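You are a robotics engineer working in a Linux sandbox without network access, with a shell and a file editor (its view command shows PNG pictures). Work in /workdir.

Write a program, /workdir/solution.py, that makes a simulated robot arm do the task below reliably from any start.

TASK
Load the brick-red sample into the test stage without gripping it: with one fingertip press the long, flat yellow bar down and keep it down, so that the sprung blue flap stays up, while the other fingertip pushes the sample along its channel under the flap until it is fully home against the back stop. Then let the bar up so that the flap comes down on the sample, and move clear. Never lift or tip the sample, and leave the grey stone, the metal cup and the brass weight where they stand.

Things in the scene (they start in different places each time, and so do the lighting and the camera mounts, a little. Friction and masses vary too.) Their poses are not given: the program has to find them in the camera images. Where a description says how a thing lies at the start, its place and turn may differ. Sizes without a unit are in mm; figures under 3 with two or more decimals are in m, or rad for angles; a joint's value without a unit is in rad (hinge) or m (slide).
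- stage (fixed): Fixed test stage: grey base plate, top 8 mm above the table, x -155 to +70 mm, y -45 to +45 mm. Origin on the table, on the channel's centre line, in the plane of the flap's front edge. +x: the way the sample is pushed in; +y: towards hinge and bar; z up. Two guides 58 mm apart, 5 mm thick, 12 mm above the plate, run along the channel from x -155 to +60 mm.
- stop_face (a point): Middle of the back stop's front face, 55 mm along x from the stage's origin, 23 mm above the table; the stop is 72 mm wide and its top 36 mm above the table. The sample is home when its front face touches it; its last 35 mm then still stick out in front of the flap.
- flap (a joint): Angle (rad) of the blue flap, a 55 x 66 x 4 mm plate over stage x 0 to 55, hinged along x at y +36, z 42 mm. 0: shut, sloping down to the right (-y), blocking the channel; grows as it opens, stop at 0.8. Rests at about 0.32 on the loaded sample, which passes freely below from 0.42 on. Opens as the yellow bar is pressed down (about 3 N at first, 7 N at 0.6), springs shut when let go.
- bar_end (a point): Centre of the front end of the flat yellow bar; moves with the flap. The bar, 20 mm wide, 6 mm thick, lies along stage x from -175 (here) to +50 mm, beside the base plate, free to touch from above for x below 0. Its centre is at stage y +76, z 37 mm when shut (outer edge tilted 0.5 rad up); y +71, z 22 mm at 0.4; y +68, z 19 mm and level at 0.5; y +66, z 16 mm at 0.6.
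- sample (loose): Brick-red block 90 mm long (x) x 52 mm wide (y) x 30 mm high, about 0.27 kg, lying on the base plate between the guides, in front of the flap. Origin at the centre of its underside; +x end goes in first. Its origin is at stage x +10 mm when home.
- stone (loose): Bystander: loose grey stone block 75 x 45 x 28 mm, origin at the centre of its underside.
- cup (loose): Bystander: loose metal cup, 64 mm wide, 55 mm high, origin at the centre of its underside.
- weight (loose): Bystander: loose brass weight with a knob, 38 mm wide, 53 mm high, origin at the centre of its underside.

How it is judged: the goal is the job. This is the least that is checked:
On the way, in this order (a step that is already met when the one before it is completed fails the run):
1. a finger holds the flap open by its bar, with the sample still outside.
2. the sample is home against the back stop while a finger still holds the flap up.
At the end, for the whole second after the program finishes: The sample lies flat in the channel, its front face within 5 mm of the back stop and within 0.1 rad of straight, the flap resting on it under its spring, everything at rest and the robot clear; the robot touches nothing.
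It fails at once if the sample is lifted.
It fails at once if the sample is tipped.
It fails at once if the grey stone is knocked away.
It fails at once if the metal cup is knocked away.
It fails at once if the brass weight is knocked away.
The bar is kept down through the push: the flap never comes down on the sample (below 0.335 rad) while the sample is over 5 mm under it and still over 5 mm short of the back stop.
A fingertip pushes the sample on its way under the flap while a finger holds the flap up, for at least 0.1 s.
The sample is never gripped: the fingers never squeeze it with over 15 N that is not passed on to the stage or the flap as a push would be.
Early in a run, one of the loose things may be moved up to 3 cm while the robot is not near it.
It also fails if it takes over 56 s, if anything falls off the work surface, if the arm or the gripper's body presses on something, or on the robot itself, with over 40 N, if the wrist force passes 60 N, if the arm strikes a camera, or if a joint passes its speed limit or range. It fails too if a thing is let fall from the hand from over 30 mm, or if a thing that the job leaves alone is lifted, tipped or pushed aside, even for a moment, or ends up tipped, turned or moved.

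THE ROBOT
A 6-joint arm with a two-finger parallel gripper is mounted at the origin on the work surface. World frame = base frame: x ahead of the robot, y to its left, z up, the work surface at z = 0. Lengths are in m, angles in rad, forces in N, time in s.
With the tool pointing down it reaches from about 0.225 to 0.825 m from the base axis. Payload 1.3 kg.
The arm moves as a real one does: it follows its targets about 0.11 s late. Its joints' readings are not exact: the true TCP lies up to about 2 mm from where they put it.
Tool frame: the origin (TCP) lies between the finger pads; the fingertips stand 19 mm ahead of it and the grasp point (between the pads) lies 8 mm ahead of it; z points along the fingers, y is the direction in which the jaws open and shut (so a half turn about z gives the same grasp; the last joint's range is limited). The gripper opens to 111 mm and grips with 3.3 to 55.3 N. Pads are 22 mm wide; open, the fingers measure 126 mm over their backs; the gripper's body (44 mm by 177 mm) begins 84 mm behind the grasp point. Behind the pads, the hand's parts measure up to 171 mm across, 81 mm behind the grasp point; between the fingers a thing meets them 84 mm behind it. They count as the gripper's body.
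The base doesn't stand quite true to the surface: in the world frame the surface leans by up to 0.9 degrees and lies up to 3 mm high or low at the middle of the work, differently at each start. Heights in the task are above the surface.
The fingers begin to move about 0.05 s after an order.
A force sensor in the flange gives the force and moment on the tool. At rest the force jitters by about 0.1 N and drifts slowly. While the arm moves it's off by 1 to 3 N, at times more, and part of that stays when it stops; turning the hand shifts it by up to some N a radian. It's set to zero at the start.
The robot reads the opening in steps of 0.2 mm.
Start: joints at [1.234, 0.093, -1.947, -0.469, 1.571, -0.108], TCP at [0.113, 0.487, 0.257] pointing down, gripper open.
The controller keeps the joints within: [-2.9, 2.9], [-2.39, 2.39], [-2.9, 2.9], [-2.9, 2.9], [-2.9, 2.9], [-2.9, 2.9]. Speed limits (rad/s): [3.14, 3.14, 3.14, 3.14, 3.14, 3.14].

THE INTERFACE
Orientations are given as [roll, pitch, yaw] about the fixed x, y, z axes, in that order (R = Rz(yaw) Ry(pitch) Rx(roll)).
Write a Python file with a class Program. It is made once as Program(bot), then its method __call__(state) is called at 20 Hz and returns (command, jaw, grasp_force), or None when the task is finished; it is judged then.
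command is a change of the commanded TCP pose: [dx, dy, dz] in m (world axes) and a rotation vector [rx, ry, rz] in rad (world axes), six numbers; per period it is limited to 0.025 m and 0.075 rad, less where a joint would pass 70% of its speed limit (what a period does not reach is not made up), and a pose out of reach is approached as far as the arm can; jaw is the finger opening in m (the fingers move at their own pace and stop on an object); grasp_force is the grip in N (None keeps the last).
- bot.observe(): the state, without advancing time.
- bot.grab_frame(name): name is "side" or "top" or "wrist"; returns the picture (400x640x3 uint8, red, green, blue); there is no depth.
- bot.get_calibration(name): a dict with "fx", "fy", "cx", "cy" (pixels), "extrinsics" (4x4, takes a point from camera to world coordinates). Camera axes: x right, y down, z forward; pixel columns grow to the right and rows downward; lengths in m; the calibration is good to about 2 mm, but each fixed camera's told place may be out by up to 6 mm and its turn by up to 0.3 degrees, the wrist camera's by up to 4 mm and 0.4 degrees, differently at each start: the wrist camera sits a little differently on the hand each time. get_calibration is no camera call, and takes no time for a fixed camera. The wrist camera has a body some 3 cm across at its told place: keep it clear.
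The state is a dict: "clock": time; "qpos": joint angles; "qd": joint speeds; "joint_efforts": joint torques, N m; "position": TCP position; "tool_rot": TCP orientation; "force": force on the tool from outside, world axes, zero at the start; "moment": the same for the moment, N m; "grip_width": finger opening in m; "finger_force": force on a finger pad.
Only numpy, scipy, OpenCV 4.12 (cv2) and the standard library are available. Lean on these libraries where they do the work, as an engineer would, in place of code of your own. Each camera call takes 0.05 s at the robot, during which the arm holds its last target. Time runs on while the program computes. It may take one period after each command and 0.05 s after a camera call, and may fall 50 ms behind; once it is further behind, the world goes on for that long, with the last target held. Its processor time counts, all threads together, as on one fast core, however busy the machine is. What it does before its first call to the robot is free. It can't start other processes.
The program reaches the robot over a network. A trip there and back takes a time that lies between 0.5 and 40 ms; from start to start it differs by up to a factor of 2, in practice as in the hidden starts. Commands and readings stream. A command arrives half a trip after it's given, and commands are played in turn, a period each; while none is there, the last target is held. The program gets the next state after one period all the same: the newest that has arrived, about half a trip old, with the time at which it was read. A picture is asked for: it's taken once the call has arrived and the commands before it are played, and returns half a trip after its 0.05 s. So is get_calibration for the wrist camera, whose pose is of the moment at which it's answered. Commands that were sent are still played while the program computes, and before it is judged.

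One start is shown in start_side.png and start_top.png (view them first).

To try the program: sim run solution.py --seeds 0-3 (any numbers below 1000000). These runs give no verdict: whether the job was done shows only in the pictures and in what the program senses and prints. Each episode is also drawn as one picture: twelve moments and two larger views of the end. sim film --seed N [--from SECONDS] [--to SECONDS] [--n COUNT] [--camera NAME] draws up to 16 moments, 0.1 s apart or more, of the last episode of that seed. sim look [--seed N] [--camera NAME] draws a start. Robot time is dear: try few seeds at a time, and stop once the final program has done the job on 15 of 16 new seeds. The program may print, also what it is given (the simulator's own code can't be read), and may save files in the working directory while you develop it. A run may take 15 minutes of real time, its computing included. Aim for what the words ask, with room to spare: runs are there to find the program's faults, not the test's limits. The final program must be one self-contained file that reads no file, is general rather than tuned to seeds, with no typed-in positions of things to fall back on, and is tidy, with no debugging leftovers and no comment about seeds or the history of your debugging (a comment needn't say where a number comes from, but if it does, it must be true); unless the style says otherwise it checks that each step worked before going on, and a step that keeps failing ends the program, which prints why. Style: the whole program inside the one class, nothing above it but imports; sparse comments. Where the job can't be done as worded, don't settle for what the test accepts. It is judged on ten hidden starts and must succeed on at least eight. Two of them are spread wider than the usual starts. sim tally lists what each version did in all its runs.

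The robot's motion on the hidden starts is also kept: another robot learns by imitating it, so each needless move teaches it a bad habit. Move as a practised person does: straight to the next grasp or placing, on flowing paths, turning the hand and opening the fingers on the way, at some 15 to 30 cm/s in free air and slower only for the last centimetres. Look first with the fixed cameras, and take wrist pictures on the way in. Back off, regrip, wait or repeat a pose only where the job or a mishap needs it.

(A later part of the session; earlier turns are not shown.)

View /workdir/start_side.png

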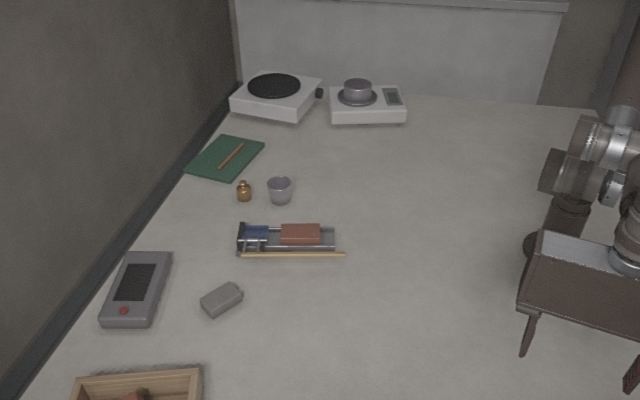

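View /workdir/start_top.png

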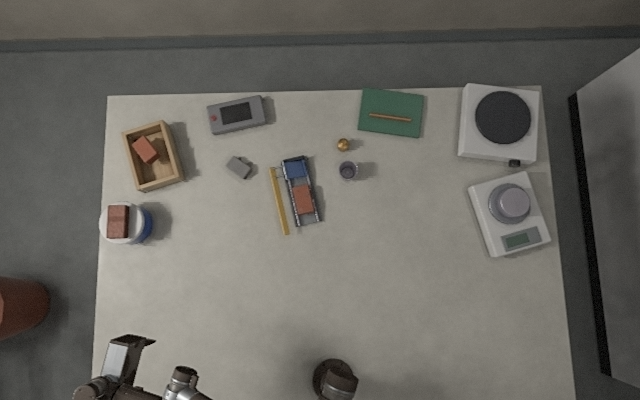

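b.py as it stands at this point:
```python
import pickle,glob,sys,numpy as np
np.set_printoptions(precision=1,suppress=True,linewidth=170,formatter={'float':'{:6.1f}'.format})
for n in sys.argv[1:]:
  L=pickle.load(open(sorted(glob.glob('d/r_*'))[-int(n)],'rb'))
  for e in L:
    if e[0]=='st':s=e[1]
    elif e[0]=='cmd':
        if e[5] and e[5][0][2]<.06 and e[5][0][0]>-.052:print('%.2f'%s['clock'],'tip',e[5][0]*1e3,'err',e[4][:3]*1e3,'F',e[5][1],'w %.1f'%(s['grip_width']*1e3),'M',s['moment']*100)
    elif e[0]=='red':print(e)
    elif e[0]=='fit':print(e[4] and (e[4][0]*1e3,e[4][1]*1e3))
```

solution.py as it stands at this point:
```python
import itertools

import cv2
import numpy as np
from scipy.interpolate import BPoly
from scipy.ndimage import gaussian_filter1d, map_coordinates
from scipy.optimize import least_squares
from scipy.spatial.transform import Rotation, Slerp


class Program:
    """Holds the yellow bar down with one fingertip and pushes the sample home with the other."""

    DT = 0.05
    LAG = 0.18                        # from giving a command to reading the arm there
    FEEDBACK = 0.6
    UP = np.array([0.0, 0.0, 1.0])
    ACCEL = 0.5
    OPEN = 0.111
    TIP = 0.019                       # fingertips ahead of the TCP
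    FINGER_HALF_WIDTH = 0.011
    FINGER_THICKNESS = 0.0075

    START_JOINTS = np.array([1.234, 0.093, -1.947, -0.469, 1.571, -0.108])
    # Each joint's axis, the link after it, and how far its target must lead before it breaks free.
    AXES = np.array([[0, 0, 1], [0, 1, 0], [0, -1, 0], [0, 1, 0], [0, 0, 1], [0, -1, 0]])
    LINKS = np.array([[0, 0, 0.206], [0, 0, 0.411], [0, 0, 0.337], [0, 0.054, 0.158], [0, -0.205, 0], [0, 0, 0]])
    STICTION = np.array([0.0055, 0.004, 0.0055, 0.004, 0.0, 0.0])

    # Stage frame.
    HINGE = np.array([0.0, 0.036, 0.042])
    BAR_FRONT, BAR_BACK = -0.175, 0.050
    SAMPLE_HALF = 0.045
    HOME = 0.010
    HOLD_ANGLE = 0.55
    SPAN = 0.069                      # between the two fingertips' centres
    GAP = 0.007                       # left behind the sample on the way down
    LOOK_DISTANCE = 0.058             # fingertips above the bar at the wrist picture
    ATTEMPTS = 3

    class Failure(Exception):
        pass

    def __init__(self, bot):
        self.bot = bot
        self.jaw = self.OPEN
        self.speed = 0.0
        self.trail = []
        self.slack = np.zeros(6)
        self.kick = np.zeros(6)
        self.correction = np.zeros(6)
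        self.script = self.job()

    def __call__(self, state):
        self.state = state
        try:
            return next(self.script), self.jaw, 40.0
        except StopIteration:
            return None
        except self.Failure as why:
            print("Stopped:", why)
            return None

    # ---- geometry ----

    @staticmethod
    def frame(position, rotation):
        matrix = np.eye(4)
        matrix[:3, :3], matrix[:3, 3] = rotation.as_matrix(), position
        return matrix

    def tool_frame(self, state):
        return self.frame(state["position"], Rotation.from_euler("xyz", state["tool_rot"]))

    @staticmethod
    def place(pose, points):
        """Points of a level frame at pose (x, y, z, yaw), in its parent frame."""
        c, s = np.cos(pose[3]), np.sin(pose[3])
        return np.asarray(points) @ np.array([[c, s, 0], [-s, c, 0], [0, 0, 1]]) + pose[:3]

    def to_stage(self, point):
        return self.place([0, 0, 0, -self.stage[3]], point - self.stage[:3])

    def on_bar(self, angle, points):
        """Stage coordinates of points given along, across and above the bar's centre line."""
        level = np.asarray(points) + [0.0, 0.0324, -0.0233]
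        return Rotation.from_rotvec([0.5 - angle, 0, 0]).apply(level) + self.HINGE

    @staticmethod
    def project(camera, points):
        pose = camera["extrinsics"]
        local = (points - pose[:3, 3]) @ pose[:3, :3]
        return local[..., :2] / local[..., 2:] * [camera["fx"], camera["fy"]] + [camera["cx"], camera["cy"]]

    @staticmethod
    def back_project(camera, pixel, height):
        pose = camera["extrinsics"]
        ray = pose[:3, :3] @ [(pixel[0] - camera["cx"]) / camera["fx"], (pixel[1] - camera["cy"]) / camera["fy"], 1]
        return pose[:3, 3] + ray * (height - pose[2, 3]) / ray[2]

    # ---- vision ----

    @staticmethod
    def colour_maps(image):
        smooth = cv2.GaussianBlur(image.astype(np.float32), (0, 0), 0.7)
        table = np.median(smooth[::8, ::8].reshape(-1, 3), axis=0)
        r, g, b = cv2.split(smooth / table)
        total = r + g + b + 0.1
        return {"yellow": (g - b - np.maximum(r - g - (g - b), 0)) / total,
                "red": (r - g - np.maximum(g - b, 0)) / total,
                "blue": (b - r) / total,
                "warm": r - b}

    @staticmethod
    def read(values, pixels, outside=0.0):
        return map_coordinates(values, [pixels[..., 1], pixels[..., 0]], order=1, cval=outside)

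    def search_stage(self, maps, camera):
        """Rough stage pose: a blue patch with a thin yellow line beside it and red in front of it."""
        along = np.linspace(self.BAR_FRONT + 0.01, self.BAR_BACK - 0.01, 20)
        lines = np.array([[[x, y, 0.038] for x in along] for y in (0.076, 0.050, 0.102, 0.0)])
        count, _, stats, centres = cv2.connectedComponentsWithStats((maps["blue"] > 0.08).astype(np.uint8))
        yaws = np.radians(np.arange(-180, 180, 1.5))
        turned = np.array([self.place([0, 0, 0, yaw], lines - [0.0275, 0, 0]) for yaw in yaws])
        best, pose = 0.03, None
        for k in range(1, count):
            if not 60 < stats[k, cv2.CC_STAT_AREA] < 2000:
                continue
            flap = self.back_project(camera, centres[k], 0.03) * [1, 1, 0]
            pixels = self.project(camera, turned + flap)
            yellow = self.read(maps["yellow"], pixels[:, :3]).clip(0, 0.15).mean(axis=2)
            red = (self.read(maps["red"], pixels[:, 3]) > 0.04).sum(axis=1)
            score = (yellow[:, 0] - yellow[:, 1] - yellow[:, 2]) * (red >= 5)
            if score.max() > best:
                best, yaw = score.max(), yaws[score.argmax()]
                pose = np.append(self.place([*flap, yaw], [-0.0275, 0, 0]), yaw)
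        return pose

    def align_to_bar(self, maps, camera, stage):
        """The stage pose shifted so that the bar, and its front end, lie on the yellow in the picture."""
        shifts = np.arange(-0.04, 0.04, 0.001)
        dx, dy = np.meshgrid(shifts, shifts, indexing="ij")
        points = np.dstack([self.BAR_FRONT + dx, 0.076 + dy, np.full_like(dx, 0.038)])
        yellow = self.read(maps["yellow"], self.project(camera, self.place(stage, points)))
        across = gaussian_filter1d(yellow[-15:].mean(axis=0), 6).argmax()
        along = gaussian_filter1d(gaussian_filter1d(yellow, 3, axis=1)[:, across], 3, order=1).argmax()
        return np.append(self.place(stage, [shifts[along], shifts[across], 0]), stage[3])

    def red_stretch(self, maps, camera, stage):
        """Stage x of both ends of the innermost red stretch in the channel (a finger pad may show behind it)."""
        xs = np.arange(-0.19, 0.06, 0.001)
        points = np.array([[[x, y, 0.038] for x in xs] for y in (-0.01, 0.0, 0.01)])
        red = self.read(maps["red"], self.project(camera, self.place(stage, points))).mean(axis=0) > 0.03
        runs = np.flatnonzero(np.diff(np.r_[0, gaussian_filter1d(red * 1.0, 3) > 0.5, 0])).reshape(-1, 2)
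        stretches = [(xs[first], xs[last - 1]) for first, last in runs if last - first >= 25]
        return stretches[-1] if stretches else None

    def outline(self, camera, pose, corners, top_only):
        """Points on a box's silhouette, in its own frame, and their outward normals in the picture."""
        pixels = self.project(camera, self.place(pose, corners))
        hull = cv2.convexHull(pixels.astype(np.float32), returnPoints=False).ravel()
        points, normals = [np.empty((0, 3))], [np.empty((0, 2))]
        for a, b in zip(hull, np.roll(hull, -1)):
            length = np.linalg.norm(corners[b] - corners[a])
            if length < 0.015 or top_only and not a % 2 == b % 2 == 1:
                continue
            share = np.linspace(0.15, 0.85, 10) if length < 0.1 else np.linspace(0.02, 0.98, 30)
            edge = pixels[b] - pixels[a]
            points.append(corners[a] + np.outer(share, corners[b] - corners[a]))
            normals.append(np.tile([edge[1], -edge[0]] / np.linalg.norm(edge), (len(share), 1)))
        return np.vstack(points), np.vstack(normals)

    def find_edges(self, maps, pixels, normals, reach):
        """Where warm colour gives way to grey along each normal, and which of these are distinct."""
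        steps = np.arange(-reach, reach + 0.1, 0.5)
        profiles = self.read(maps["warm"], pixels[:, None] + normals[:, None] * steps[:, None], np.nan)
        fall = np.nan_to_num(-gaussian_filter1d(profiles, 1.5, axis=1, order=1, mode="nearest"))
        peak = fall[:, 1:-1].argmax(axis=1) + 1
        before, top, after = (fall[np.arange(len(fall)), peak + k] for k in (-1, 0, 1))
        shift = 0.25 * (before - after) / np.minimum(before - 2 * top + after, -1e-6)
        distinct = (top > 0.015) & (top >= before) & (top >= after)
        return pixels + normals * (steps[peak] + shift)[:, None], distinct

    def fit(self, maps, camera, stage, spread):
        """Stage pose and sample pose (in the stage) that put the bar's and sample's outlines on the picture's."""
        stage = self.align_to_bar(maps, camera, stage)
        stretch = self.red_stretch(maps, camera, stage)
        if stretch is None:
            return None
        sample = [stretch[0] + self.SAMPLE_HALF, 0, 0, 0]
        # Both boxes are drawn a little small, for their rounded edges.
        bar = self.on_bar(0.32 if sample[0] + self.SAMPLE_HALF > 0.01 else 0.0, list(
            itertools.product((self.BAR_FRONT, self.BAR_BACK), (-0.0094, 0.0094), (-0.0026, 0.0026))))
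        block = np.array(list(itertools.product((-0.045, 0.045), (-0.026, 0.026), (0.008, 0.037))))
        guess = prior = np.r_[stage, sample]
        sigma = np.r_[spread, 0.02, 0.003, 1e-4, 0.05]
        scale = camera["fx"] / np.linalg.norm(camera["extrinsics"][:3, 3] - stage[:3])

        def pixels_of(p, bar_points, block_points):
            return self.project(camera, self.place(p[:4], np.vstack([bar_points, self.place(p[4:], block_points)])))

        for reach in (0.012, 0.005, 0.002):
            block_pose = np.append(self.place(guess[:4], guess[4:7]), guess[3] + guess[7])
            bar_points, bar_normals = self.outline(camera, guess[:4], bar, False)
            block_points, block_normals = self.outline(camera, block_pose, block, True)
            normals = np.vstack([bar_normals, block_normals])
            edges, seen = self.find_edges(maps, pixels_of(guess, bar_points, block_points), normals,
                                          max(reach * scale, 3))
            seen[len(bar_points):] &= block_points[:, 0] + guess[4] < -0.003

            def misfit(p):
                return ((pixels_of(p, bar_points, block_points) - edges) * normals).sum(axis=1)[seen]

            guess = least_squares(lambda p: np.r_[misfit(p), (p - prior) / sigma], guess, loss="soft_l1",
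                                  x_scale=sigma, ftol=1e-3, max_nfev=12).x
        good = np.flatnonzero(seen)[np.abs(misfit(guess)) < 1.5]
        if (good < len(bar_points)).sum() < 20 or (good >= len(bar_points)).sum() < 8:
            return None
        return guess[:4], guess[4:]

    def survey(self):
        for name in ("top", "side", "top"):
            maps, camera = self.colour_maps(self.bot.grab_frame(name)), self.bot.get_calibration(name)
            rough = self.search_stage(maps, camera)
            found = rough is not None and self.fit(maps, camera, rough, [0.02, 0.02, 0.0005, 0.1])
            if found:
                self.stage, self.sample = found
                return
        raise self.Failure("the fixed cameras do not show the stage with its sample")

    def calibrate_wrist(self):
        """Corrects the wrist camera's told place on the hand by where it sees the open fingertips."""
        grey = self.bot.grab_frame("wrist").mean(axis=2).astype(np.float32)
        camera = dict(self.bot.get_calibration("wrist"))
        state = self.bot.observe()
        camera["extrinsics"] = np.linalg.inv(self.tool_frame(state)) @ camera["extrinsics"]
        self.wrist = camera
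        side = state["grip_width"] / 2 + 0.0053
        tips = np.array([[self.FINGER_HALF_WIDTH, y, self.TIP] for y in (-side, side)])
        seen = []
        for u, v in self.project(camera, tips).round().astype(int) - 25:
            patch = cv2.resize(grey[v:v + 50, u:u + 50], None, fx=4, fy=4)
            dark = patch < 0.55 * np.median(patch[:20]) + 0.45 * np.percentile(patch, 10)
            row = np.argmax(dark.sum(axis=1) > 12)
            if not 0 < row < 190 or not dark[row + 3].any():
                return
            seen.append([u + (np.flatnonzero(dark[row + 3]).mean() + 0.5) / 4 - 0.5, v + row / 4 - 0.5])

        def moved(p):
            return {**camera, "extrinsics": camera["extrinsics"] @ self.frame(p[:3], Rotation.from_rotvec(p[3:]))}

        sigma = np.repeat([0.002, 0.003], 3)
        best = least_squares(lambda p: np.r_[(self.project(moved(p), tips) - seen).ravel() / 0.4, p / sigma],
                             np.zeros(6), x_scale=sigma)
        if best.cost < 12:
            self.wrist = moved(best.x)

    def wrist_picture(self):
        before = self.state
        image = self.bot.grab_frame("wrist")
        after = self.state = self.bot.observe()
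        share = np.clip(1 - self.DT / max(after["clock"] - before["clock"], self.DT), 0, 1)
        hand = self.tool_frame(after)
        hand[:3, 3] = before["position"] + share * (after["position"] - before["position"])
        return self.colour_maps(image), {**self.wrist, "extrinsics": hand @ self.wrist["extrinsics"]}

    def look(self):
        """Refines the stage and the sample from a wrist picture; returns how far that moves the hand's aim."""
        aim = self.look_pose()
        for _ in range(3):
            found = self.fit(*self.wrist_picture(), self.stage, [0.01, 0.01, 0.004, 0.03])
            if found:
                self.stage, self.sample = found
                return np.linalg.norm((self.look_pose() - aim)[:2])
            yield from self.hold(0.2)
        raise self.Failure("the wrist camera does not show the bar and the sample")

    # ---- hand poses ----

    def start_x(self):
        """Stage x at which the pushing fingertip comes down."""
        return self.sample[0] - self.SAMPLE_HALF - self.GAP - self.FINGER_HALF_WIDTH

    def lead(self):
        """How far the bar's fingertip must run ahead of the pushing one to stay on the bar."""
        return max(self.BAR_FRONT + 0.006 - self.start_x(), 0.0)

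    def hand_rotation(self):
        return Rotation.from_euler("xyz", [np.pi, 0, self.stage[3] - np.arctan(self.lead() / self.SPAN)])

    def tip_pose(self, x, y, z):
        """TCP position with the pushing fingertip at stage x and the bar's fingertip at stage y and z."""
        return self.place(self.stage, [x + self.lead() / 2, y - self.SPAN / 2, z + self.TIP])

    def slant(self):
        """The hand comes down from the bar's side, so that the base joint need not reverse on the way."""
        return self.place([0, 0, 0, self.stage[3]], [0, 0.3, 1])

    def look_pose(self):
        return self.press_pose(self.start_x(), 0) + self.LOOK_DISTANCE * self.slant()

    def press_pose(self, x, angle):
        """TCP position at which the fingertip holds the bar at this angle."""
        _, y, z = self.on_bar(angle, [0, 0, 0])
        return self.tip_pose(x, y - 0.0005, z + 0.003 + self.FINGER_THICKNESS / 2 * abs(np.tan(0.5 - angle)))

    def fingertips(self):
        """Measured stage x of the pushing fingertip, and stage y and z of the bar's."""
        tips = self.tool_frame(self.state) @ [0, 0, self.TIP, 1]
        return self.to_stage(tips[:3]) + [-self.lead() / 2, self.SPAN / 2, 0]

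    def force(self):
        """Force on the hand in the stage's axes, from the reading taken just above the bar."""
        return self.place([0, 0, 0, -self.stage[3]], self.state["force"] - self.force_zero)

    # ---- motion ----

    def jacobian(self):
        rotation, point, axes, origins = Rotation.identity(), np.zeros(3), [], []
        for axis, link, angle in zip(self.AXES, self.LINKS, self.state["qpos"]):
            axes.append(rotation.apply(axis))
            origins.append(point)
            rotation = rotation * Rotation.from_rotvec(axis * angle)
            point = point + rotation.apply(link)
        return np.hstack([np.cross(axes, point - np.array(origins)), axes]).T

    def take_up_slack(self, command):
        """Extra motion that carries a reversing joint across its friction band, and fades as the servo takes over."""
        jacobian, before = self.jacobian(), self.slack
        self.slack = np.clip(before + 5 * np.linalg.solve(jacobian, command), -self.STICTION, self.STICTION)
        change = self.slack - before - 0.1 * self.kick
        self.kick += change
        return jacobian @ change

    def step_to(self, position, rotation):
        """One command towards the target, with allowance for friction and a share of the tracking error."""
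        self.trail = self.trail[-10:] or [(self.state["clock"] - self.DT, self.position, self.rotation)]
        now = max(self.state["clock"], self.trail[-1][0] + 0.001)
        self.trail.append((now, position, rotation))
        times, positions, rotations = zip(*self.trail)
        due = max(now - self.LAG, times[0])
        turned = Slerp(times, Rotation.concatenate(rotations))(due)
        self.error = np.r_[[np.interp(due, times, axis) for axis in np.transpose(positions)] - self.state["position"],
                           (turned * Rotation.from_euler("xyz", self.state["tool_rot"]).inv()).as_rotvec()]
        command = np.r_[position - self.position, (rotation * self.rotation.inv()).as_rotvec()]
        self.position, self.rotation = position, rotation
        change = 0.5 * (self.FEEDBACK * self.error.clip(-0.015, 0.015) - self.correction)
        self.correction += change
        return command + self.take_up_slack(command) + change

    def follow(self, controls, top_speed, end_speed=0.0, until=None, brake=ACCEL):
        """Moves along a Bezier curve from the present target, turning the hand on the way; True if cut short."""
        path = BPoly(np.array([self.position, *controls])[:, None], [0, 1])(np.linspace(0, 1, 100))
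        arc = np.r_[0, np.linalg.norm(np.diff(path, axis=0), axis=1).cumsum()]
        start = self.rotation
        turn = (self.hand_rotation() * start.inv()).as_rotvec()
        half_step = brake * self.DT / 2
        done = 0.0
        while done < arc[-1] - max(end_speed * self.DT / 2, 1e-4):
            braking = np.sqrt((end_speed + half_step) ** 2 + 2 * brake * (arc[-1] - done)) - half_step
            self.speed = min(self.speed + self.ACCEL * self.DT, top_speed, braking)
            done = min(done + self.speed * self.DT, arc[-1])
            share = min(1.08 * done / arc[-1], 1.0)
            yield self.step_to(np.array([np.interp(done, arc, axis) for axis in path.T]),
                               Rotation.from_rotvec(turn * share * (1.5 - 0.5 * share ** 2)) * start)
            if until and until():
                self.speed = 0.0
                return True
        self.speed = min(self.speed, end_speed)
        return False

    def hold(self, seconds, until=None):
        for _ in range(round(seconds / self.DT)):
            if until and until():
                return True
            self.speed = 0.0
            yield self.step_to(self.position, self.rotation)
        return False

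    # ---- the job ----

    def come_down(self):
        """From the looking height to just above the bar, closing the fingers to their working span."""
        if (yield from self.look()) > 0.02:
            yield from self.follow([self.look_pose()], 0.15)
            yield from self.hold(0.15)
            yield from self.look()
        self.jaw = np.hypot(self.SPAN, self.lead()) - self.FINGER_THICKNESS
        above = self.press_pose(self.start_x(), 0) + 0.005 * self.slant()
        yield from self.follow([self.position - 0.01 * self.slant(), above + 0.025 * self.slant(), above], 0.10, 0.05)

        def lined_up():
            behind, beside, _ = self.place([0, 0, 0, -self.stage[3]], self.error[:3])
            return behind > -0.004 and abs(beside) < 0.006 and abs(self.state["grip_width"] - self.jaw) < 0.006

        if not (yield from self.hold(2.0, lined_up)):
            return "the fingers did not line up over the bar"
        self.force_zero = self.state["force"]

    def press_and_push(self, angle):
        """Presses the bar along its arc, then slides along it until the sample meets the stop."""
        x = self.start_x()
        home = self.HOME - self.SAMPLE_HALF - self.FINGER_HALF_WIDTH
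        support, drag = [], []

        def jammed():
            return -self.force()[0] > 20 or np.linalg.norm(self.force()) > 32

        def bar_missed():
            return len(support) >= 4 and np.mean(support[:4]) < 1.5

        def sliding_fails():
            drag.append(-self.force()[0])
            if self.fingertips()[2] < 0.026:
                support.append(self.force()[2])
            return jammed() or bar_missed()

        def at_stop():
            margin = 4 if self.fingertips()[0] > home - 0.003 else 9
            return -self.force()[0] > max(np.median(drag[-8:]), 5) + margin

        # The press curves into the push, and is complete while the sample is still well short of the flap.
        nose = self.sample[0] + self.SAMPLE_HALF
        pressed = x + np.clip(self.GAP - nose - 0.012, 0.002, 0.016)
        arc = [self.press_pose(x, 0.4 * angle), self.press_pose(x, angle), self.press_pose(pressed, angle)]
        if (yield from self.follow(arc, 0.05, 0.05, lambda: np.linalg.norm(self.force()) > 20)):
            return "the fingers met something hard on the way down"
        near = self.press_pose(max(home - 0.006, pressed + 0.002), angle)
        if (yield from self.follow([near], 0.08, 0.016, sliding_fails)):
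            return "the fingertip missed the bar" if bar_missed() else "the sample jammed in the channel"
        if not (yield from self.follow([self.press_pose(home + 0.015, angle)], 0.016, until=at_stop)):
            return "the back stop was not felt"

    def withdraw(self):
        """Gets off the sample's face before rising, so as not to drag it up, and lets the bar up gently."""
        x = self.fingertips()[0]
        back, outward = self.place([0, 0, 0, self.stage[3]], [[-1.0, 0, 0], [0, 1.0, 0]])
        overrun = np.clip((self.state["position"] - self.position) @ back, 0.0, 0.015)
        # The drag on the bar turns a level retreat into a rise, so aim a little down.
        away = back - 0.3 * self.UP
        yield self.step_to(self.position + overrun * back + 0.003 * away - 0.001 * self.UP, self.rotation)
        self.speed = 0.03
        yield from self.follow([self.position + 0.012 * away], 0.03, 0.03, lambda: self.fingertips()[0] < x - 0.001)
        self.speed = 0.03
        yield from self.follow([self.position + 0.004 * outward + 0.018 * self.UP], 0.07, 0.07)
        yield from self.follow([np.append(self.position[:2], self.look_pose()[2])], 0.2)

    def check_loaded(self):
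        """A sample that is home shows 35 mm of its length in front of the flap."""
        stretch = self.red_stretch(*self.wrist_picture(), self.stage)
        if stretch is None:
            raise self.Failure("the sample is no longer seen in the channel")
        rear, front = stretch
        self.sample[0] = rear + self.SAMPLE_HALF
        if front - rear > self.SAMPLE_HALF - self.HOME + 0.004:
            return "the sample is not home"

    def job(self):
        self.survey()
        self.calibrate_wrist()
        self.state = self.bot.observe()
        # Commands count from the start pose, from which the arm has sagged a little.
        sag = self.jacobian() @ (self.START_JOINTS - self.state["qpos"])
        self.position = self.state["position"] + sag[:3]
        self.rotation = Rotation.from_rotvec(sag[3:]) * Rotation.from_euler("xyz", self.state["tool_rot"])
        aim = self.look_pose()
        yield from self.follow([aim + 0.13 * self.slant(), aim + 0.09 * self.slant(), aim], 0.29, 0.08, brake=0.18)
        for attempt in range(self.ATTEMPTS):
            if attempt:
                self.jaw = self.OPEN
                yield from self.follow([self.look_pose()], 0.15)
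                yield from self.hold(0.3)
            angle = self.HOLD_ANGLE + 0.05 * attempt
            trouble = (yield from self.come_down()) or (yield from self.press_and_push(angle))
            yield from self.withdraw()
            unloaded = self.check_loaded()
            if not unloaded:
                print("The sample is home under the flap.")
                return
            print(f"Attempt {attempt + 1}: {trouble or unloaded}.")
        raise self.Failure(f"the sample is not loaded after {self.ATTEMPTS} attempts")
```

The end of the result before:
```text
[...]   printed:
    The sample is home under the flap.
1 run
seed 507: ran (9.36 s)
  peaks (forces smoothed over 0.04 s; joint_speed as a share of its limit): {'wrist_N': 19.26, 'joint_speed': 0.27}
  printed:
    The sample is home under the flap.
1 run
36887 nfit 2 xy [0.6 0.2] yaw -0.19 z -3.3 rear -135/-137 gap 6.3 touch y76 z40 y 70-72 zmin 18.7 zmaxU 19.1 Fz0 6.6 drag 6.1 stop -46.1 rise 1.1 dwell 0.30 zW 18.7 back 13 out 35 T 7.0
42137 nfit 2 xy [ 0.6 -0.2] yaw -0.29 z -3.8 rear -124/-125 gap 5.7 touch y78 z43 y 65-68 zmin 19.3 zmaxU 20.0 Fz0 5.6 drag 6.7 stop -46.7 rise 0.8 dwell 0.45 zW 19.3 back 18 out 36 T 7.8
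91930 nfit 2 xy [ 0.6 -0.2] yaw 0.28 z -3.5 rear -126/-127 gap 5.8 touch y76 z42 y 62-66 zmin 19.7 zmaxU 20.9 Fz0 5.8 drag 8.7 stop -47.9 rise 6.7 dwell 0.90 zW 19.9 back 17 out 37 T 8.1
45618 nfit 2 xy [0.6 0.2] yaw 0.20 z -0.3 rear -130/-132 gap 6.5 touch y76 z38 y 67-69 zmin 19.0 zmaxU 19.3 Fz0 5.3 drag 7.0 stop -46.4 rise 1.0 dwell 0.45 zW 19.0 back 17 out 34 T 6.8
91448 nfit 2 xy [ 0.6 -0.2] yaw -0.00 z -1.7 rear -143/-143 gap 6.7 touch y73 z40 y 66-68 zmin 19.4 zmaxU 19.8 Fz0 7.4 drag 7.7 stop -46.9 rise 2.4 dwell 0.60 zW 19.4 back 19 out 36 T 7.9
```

```bash
cd /workdir; python3 b.py 3 1; python3 k2.py 3 1 2
```

```text
('red', (np.float64(-0.13099999999999995), np.float64(-0.034999999999999865)))
(array([ 603.6, -187.5,   -0.1,  280.9]), array([ -80.6,   -0.3,    0.0,    7.8]))
('red', (np.float64(-0.12799999999999995), np.float64(-0.03799999999999987)))
(array([ 602.4, -178.6,   -3.5,  277.3]), array([ -81.9,   -0.8,    0.0,    6.1]))
6.39 tip [ -51.5   63.2   20.6] err [   1.8    4.0   -0.3] F [  -8.7    1.8    8.1] w 61.4 M [  -5.4  177.6   16.6]
6.44 tip [ -50.8   63.1   20.6] err [   1.9    4.1   -0.3] F [  -8.7    1.6    7.7] w 61.4 M [  -5.5  177.8   15.3]
6.49 tip [ -50.1   63.1   20.6] err [   2.0    4.1   -0.3] F [  -8.7    1.6    7.3] w 61.4 M [  -5.6  179.4   15.7]
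6.54 tip [ -49.4   63.1   20.6] err [   2.0    4.1   -0.3] F [  -8.6    1.7    7.2] w 61.4 M [  -5.0  178.8   17.0]
6.59 tip [ -48.5   63.1   20.6] err [   2.0    4.1   -0.3] F [  -8.5    1.7    7.1] w 61.4 M [  -4.7  179.2   16.3]
6.64 tip [ -48.2   63.1   20.5] err [   2.4    4.3   -0.2] F [ -10.7    2.4    9.1] w 61.4 M [  -3.2  211.3   13.1]
6.69 tip [ -48.2   62.8   20.3] err [   3.1    4.7    0.0] F [ -11.5    2.3    9.2] w 61.4 M [ -11.7  233.6   10.0]
6.74 tip [ -48.2   62.5   20.0] err [   3.7    5.2    0.3] F [ -12.7    2.9    9.8] w 61.4 M [ -12.5  253.5   16.0]
6.79 tip [ -48.0   62.5   19.9] err [   4.3    5.4    0.4] F [ -14.7    4.5   11.6] w 61.4 M [  -2.2  291.7   -1.9]
6.84 tip [ -48.0   62.4   19.8] err [   5.0    5.6    0.5] F [ -17.3    5.9   14.3] w 61.4 M [   4.5  341.4   -2.9]
6.89 tip [ -48.0   62.4   19.7] err [   5.7    5.9    0.6] F [ -16.9    5.7   14.2] w 61.4 M [  -4.7  336.6   -2.6]
6.94 tip [ -47.9   62.6   19.9] err [   2.3    4.8   -0.4] F [  -6.7    2.3    8.4] w 61.4 M [   1.3  125.0   -1.5]
6.99 tip [ -47.9   63.0   20.0] err [  -4.1    2.7   -1.8] F [  -2.0    0.2    5.9] w 61.4 M [  17.3   42.5    5.4]
7.04 tip [ -47.9   63.2   20.4] err [  -5.3    2.1   -2.6] F [  -1.1   -0.0    6.2] w 61.4 M [  11.4   24.7   -2.0]
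7.09 tip [ -47.9   63.4   20.6] err [  -6.5    1.5   -3.2] F [   0.1   -1.2    6.6] w 61.4 M [   1.1    1.2   -1.0]
7.14 tip [ -48.3   63.8   21.0] err [  -7.4    0.9   -4.0] F [   1.2   -0.8    7.2] w 61.4 M [   1.8  -24.8   -1.4]
7.19 tip [ -48.5   64.1   21.4] err [  -8.4    0.3   -4.9] F [   4.6   -1.8    7.4] w 61.4 M [   4.1  -87.7  -15.1]
7.24 tip [ -48.5   64.3   21.9] err [  -9.7   -0.3   -5.8] F [   5.4   -1.5    7.6] w 61.4 M [  18.7  -92.2  -14.4]
7.29 tip [ -48.3   64.5   22.4] err [ -11.0   -1.1   -6.7] F [   6.0   -2.6    7.4] w 61.4 M [   0.1 -119.2  -19.7]
7.34 tip [ -48.1   64.8   22.7] err [ -12.5   -1.9   -7.5] F [   5.2   -3.8    8.0] w 61.4 M [ -14.2 -116.8  -18.9]
7.39 tip [ -48.1   65.3   23.6] err [ -13.3   -2.4   -7.6] F [   6.8   -3.8    7.0] w 61.4 M [ -16.4 -137.1  -24.7]
7.44 tip [ -48.7   66.7   25.3] err [ -12.6   -2.9   -6.2] F [   7.1   -2.7    5.6] w 61.4 M [   3.8 -129.2  -18.1]
7.49 tip [ -50.4   68.4   26.7] err [ -10.8   -3.4   -4.2] F [   6.7   -3.5    5.1] w 61.4 M [ -22.2 -124.5  -18.2]
('red', (np.float64(-0.03799999999999987), np.float64(-0.0009999999999998344)))
('red', (np.float64(-0.14999999999999997), np.float64(-0.05199999999999988)))
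(array([ 597.7, -163.7,   -0.1,    4.9]), array([ -97.7,   -0.1,    0.0,  -10.5]))
('red', (np.float64(-0.14299999999999996), np.float64(-0.05299999999999988)))
(array([ 598.5, -169.7,   -1.7,   -3.9]), array([ -97.8,   -1.3,    0.0,  -13.0]))
6.29 tip [ -51.6   65.8   19.6] err [   1.4    0.9    0.7] F [  -7.7    1.0    6.8] w 61.4 M [  28.3  157.1   17.4]
6.34 tip [ -50.7   65.8   19.6] err [   1.4    1.0    0.7] F [  -7.6    1.0    6.5] w 61.4 M [  30.4  157.9   16.4]
6.39 tip [ -50.0   65.8   19.6] err [   1.5    1.0    0.7] F [  -7.7    0.7    6.5] w 61.4 M [  30.5  157.7   16.9]
6.44 tip [ -49.3   65.8   19.6] err [   1.6    1.0    0.7] F [  -8.0    1.0    6.5] w 61.6 M [  30.7  157.7   16.7]
6.49 tip [ -48.6   65.7   19.6] err [   1.7    1.0    0.7] F [  -7.9    1.1    6.8] w 61.6 M [  30.1  158.9   15.8]
6.54 tip [ -47.9   65.7   19.6] err [   1.7    1.0    0.7] F [  -7.9    1.1    7.0] w 61.6 M [  30.1  158.7   14.7]
6.59 tip [ -47.3   65.7   19.6] err [   2.0    1.0    0.7] F [  -9.9    2.0    9.0] w 61.4 M [  41.2  203.3   12.4]
6.64 tip [ -47.3   65.6   19.5] err [   2.7    1.1    0.8] F [ -12.9    2.6   11.8] w 61.4 M [  49.9  253.8   10.6]
6.69 tip [ -47.1   65.6   19.4] err [   3.3    1.1    0.9] F [ -14.8    3.2   13.2] w 61.4 M [  55.6  290.2   -1.1]
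6.74 tip [ -46.9   65.6   19.4] err [   3.9    1.1    0.9] F [ -13.4    2.9   12.4] w 61.4 M [  49.4  266.6    1.5]
6.79 tip [ -47.0   65.7   19.5] err [   1.5    1.1    0.1] F [  -5.5    1.2    8.2] w 61.4 M [  34.4  118.0    0.9]
6.84 tip [ -47.0   66.0   19.6] err [  -3.6    0.9   -1.4] F [  -2.0    0.3    6.2] w 61.4 M [  20.3   49.8    0.4]
6.89 tip [ -47.1   66.1   19.6] err [  -4.8    1.0   -1.8] F [  -0.1    0.3    5.7] w 61.6 M [  36.0    1.9   -0.7]
6.94 tip [ -47.4   66.1   19.8] err [  -5.9    0.8   -2.4] F [   1.1   -1.0    5.9] w 61.4 M [  -0.6  -24.9   -7.4]
6.99 tip [ -47.4   66.5   20.3] err [  -7.2    0.5   -3.3] F [   4.1   -1.1    6.6] w 61.4 M [   9.1  -74.9  -12.9]
7.04 tip [ -47.5   66.8   20.8] err [  -8.5    0.2   -4.3] F [   6.6   -0.8    5.7] w 61.4 M [  11.8 -121.8  -21.9]
7.09 tip [ -47.4   67.1   21.5] err [  -9.9   -0.2   -5.4] F [   7.0   -0.7    5.5] w 61.4 M [  12.9 -121.9  -21.6]
7.14 tip [ -48.1   67.5   21.8] err [ -10.6   -0.6   -6.1] F [   7.7   -1.4    6.4] w 61.4 M [ -10.8 -134.0  -24.1]
7.19 tip [ -49.2   67.7   21.6] err [ -11.0   -0.9   -6.3] F [   7.4   -1.2    6.3] w 61.4 M [ -12.6 -135.5  -22.3]
7.24 tip [ -51.2   68.1   21.5] err [  -9.9   -1.0   -5.4] F [   7.4   -0.9    5.3] w 61.4 M [   1.5 -130.8  -22.3]
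('red', (np.float64(-0.035999999999999865), np.float64(1.6653345369377348e-16)))
0.00018283288395223773
0.00018218895656467625
0.0001812495108330412
```

```bash
cd /workdir; sed -i 's/self.position + 0.012 \* away\]/self.position + 0.016 * away]/' solution.py; sim run solution.py --seeds 1000-1007
```

```text
seed 1000: ran (8.69 s)
  peaks (forces smoothed over 0.04 s; joint_speed as a share of its limit): {'wrist_N': 15.15, 'joint_speed': 0.23}
  printed:
    The sample is home under the flap.
seed 1001: ran (9.4 s)
  peaks (forces smoothed over 0.04 s; joint_speed as a share of its limit): {'wrist_N': 20.91, 'joint_speed': 0.25}
  printed:
    The sample is home under the flap.
seed 1002: ran (8.76 s)
  peaks (forces smoothed over 0.04 s; joint_speed as a share of its limit): {'wrist_N': 13.9, 'joint_speed': 0.2}
  printed:
    The sample is home under the flap.
seed 1003: ran (9.25 s)
  peaks (forces smoothed over 0.04 s; joint_speed as a share of its limit): {'wrist_N': 20.01, 'joint_speed': 0.26}
  printed:
    The sample is home under the flap.
seed 1004: ran (8.95 s)
  peaks (forces smoothed over 0.04 s; joint_speed as a share of its limit): {'wrist_N': 18.91, 'joint_speed': 0.24}
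  printed:
    The sample is home under the flap.
seed 1005: ran (8.34 s)
  peaks (forces smoothed over 0.04 s; joint_speed as a share of its limit): {'wrist_N': 18.71, 'joint_speed': 0.21}
  printed:
    The sample is home under the flap.
seed 1006: ran (8.55 s)
  peaks (forces smoothed over 0.04 s; joint_speed as a share of its limit): {'wrist_N': 19.12, 'joint_speed': 0.21}
  printed:
    The sample is home under the flap.
seed 1007: ran (8.36 s)
  peaks (forces smoothed over 0.04 s; joint_speed as a share of its limit): {'wrist_N': 15.53, 'joint_speed': 0.24}
  printed:
    The sample is home under the flap.
seed 1000 drawn, picture: /workdir/pics/film_52_1000.png
seed 1001 drawn, picture: /workdir/pics/film_52_1001.png
seed 1002 drawn, picture: /workdir/pics/film_52_1002.png
seed 1003 drawn, picture: /workdir/pics/film_52_1003.png
seed 1004 drawn, picture: /workdir/pics/film_52_1004.png
seed 1005 drawn, picture: /workdir/pics/film_52_1005.png
seed 1006 drawn, picture: /workdir/pics/film_52_1006.png
seed 1007 drawn, picture: /workdir/pics/film_52_1007.png
8 run
```

```bash
cd /workdir; sim run solution.py --seeds 1008-1015 | grep -v drawn; python3 -c "
import cv2,glob,numpy as np
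F=[glob.glob(f'pics/film_*_{s}.png')[0] for s in range(1000,1016)]
I=[cv2.imread(f) for f in F]
W=[i[675:1125,130:530] for i in I]
cv2.imwrite('z.png',np.vstack([np.hstack(W[k:k+4]) for k in range(0,16,4)]))
T=[np.hstack([cv2.resize(i[60:200,60:220],None,fx=1.4,fy=1.4),cv2.resize(i[510:650,960:1120],None,fx=1.4,fy=1.4)]) for i in I]
cv2.imwrite('z2.png',np.vstack([np.hstack(T[k:k+4]) for k in range(0,16,4)]))"; sim film --seed 1001 --from 4.2 --to 8.2 --n 16 --camera wrist
```

View /workdir/z.png

View /workdir/z2.png

```text
seed 1008: ran (8.05 s)
  peaks (forces smoothed over 0.04 s; joint_speed as a share of its limit): {'wrist_N': 17.01, 'joint_speed': 0.21}
  printed:
    The sample is home under the flap.
seed 1009: ran (8.49 s)
  peaks (forces smoothed over 0.04 s; joint_speed as a share of its limit): {'wrist_N': 18.5, 'joint_speed': 0.21}
  printed:
    The sample is home under the flap.
seed 1010: ran (8.94 s)
  peaks (forces smoothed over 0.04 s; joint_speed as a share of its limit): {'wrist_N': 17.64, 'joint_speed': 0.24}
  printed:
    The sample is home under the flap.
seed 1011: ran (8.85 s)
  peaks (forces smoothed over 0.04 s; joint_speed as a share of its limit): {'wrist_N': 16.66, 'joint_speed': 0.21}
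  printed:
    The sample is home under the flap.
seed 1012: ran (8.25 s)
  peaks (forces smoothed over 0.04 s; joint_speed as a share of its limit): {'wrist_N': 15.24, 'joint_speed': 0.21}
  printed:
    The sample is home under the flap.
seed 1013: ran (9.31 s)
  peaks (forces smoothed over 0.04 s; joint_speed as a share of its limit): {'wrist_N': 18.14, 'joint_speed': 0.26}
  printed:
    The sample is home under the flap.
seed 1014: ran (8.46 s)
  peaks (forces smoothed over 0.04 s; joint_speed as a share of its limit): {'wrist_N': 18.26, 'joint_speed': 0.21}
  printed:
    The sample is home under the flap.
seed 1015: ran (9.02 s)
  peaks (forces smoothed over 0.04 s; joint_speed as a share of its limit): {'wrist_N': 17.36, 'joint_speed': 0.21}
  printed:
    The sample is home under the flap.
8 run
picture: /workdir/pics/part_0_1001.png
```

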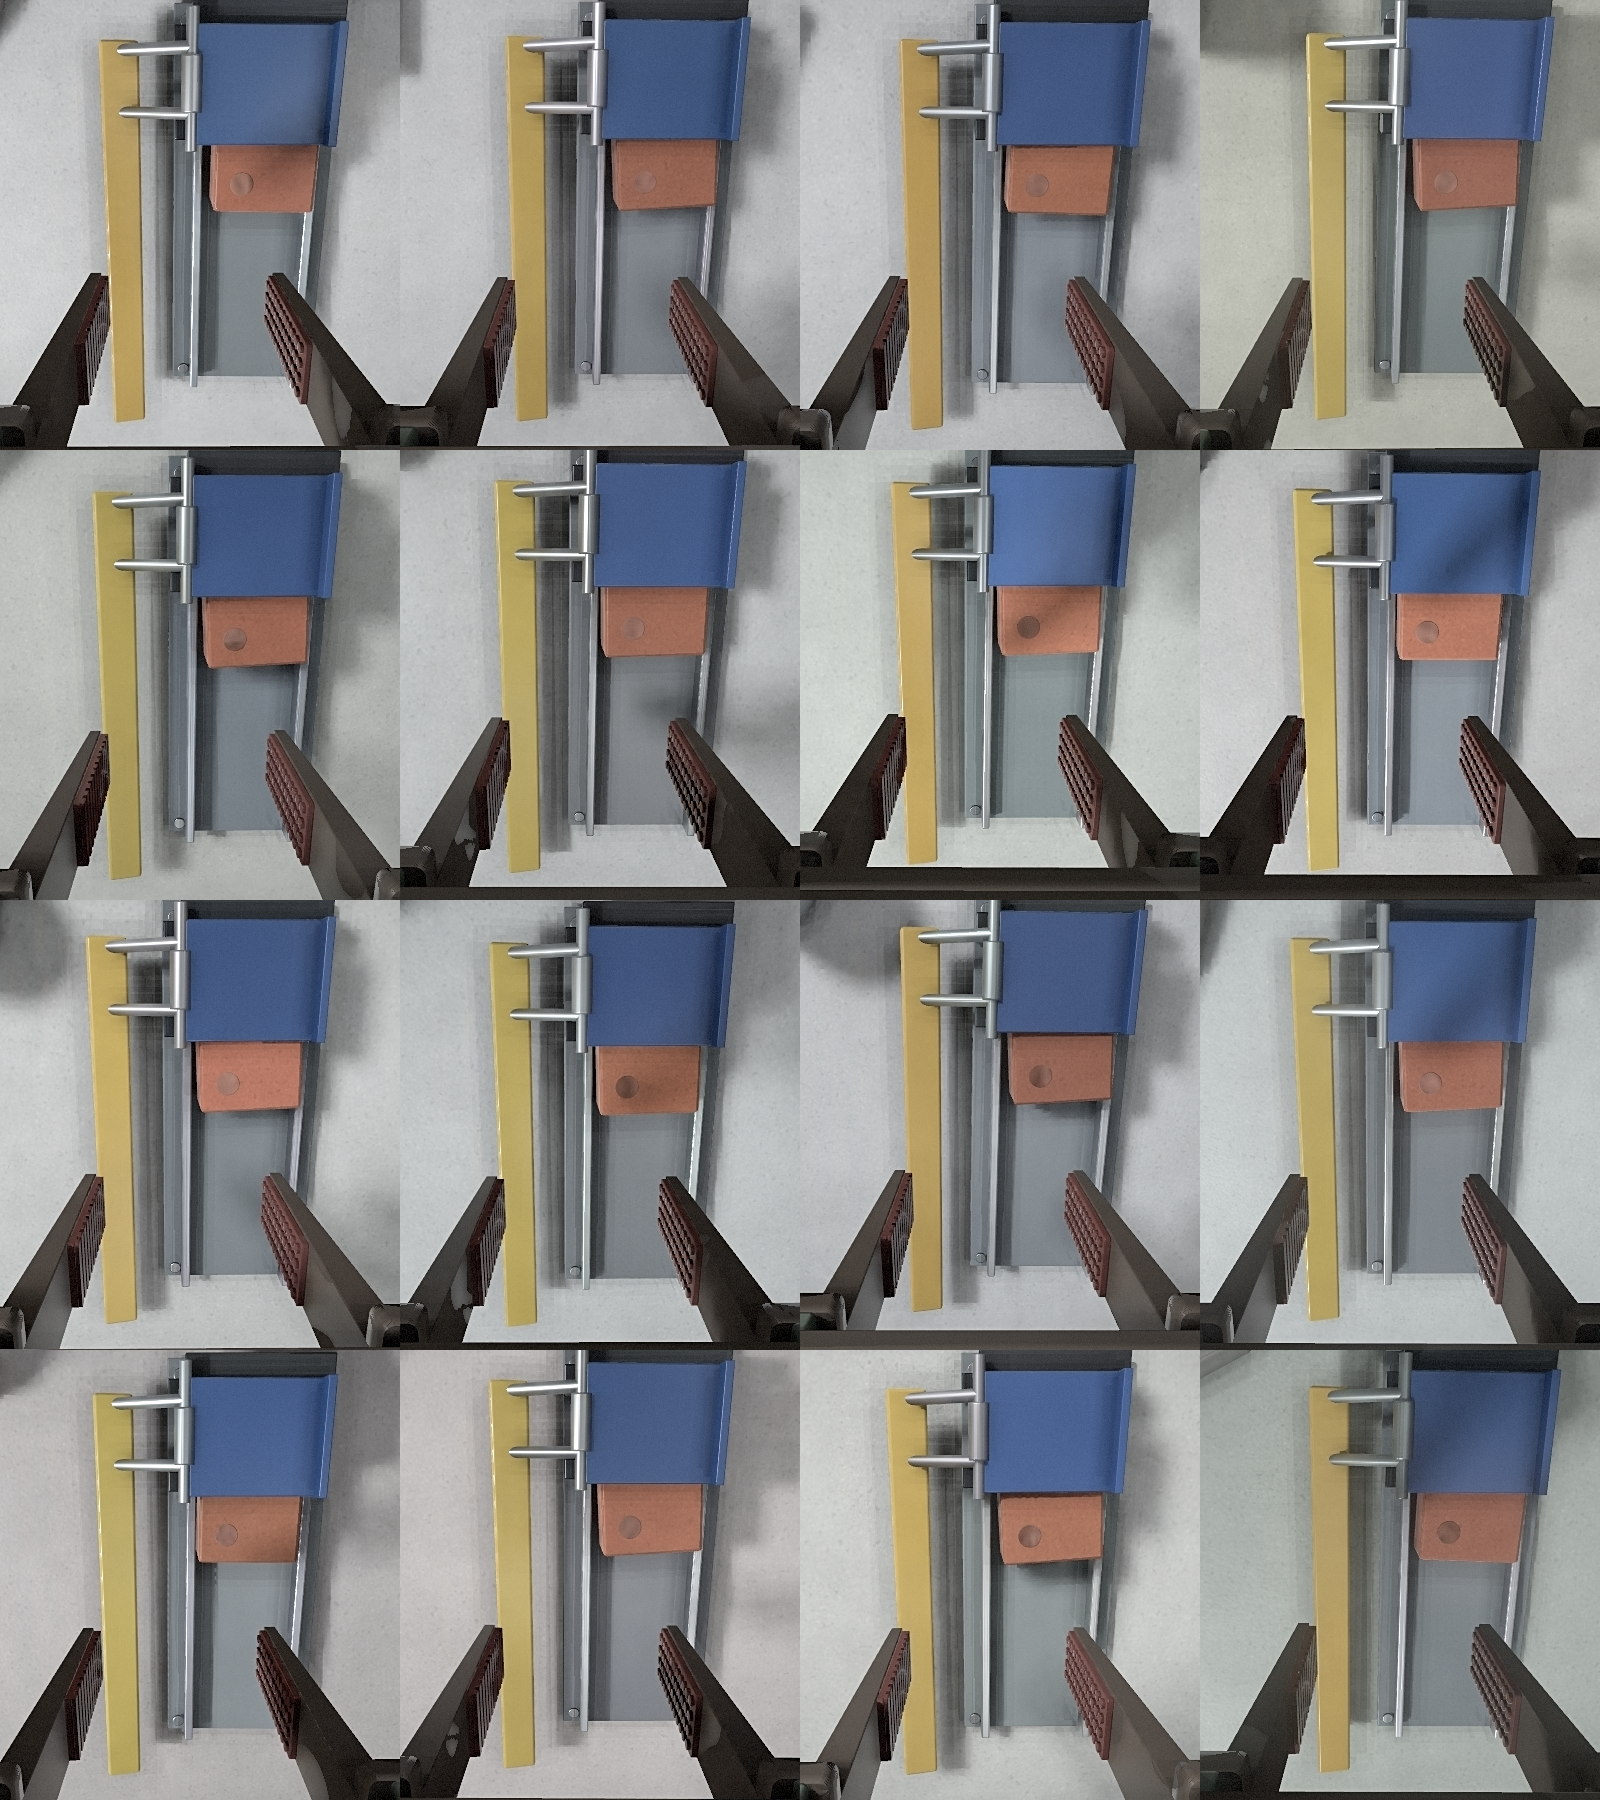

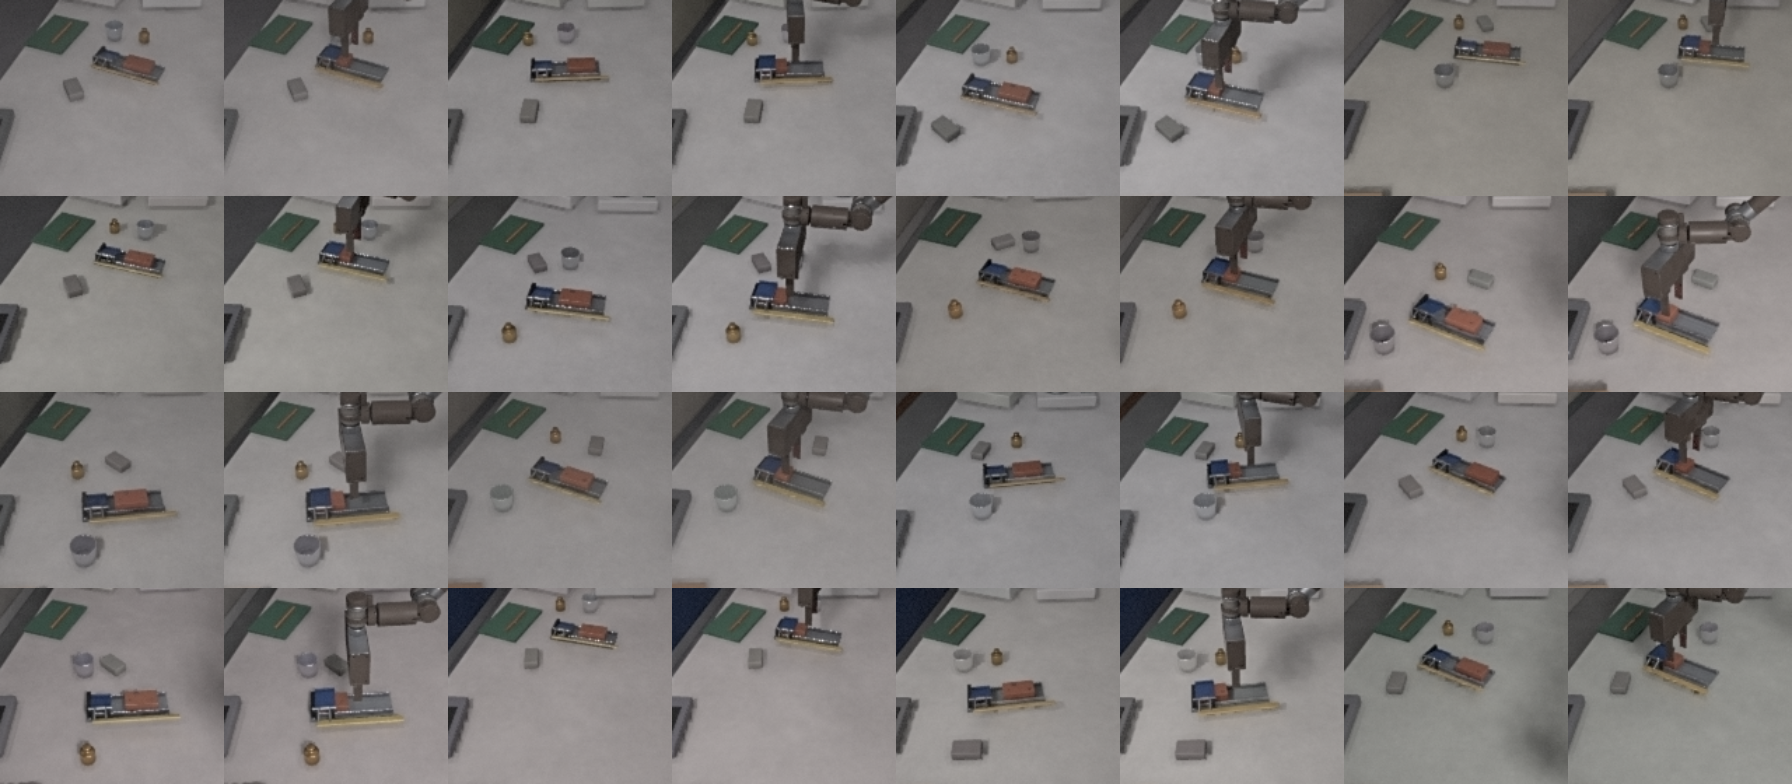

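View /workdir/pics/part_0_1001.png

```bash
cd /workdir; sim tally; mkdir -p dev_files; mv a.py b.py b2.py c.py e.py f1.py f2.py k2.py k3.py kin.py s.py t1.py t2.py t3.py v.py v2.py wrap.py dev*.py probe.py looks.txt z*.png d dev_files/; rm -rf __pycache__; ls; grep -nE "seed|dbg|pickle|open\(" solution.py
```

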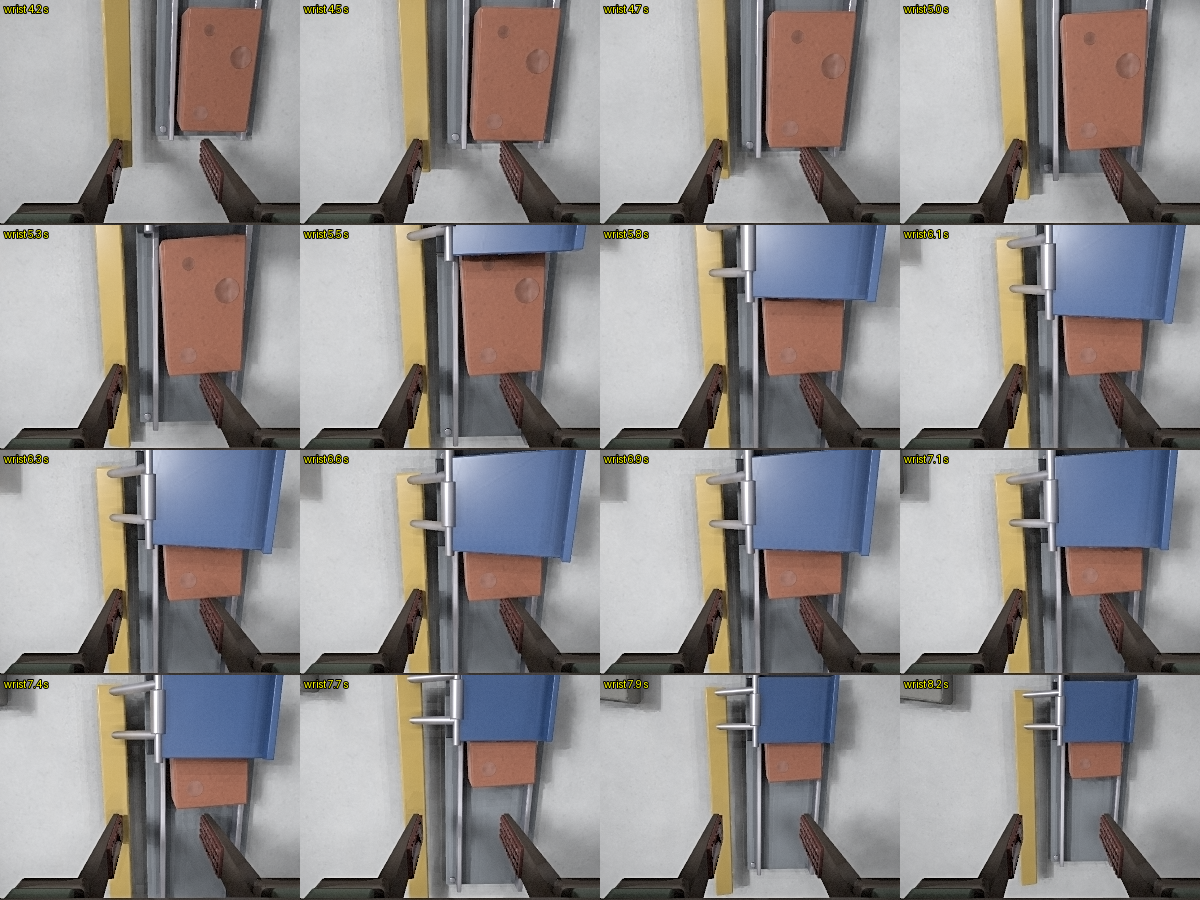

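```text
versions 1-5: 17 runs
version 6, dev2.py: 1 runs, on seeds 5; peak wrist force 0 N, highest fall 0 mm, largest shift of a thing to be left alone 0 mm
version 7, dev1.py: 1 runs, on seeds 4; peak wrist force 38 N, highest fall 0 mm, largest shift of a thing to be left alone 0 mm
version 8, dev2.py: 1 runs, on seeds 5; peak wrist force 18 N, highest fall 0 mm, largest shift of a thing to be left alone 0 mm
version 9, dev1.py: 1 runs, on seeds 4; peak wrist force 61 N, highest fall 0 mm, largest shift of a thing to be left alone 0 mm
version 10, dev.py: 3 runs, on seeds 6-8; peak wrist force 28 N, highest fall 0 mm, largest shift of a thing to be left alone 0 mm
version 11, dev.py: 3 runs, on seeds 6-8; peak wrist force 22 N, highest fall 0 mm, largest shift of a thing to be left alone 0 mm
version 12, dev.py: 3 runs, on seeds 6-8; peak wrist force 26 N, highest fall 0 mm, largest shift of a thing to be left alone 0 mm
version 13, dev.py: 4 runs, on seeds 6-9; peak wrist force 18 N, highest fall 0 mm, largest shift of a thing to be left alone 0 mm
version 14, dev.py: 4 runs, on seeds 6-9; peak wrist force 20 N, highest fall 0 mm, largest shift of a thing to be left alone 0 mm
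version 15, dev1.py: 1 runs, on seeds 4; peak wrist force 45 N, highest fall 0 mm, largest shift of a thing to be left alone 0 mm
version 16, dev.py: 5 runs, on seeds 507,512,525-526,531; peak wrist force 23 N, highest fall 0 mm, largest shift of a thing to be left alone 0 mm
version 17, solution.py as it stands: 16 runs, on seeds 1000-1015; peak wrist force 21 N, highest fall 0 mm, largest shift of a thing to be left alone 0 mm
dev_files
pics
solution.py
start_side.png
start_top.png
```

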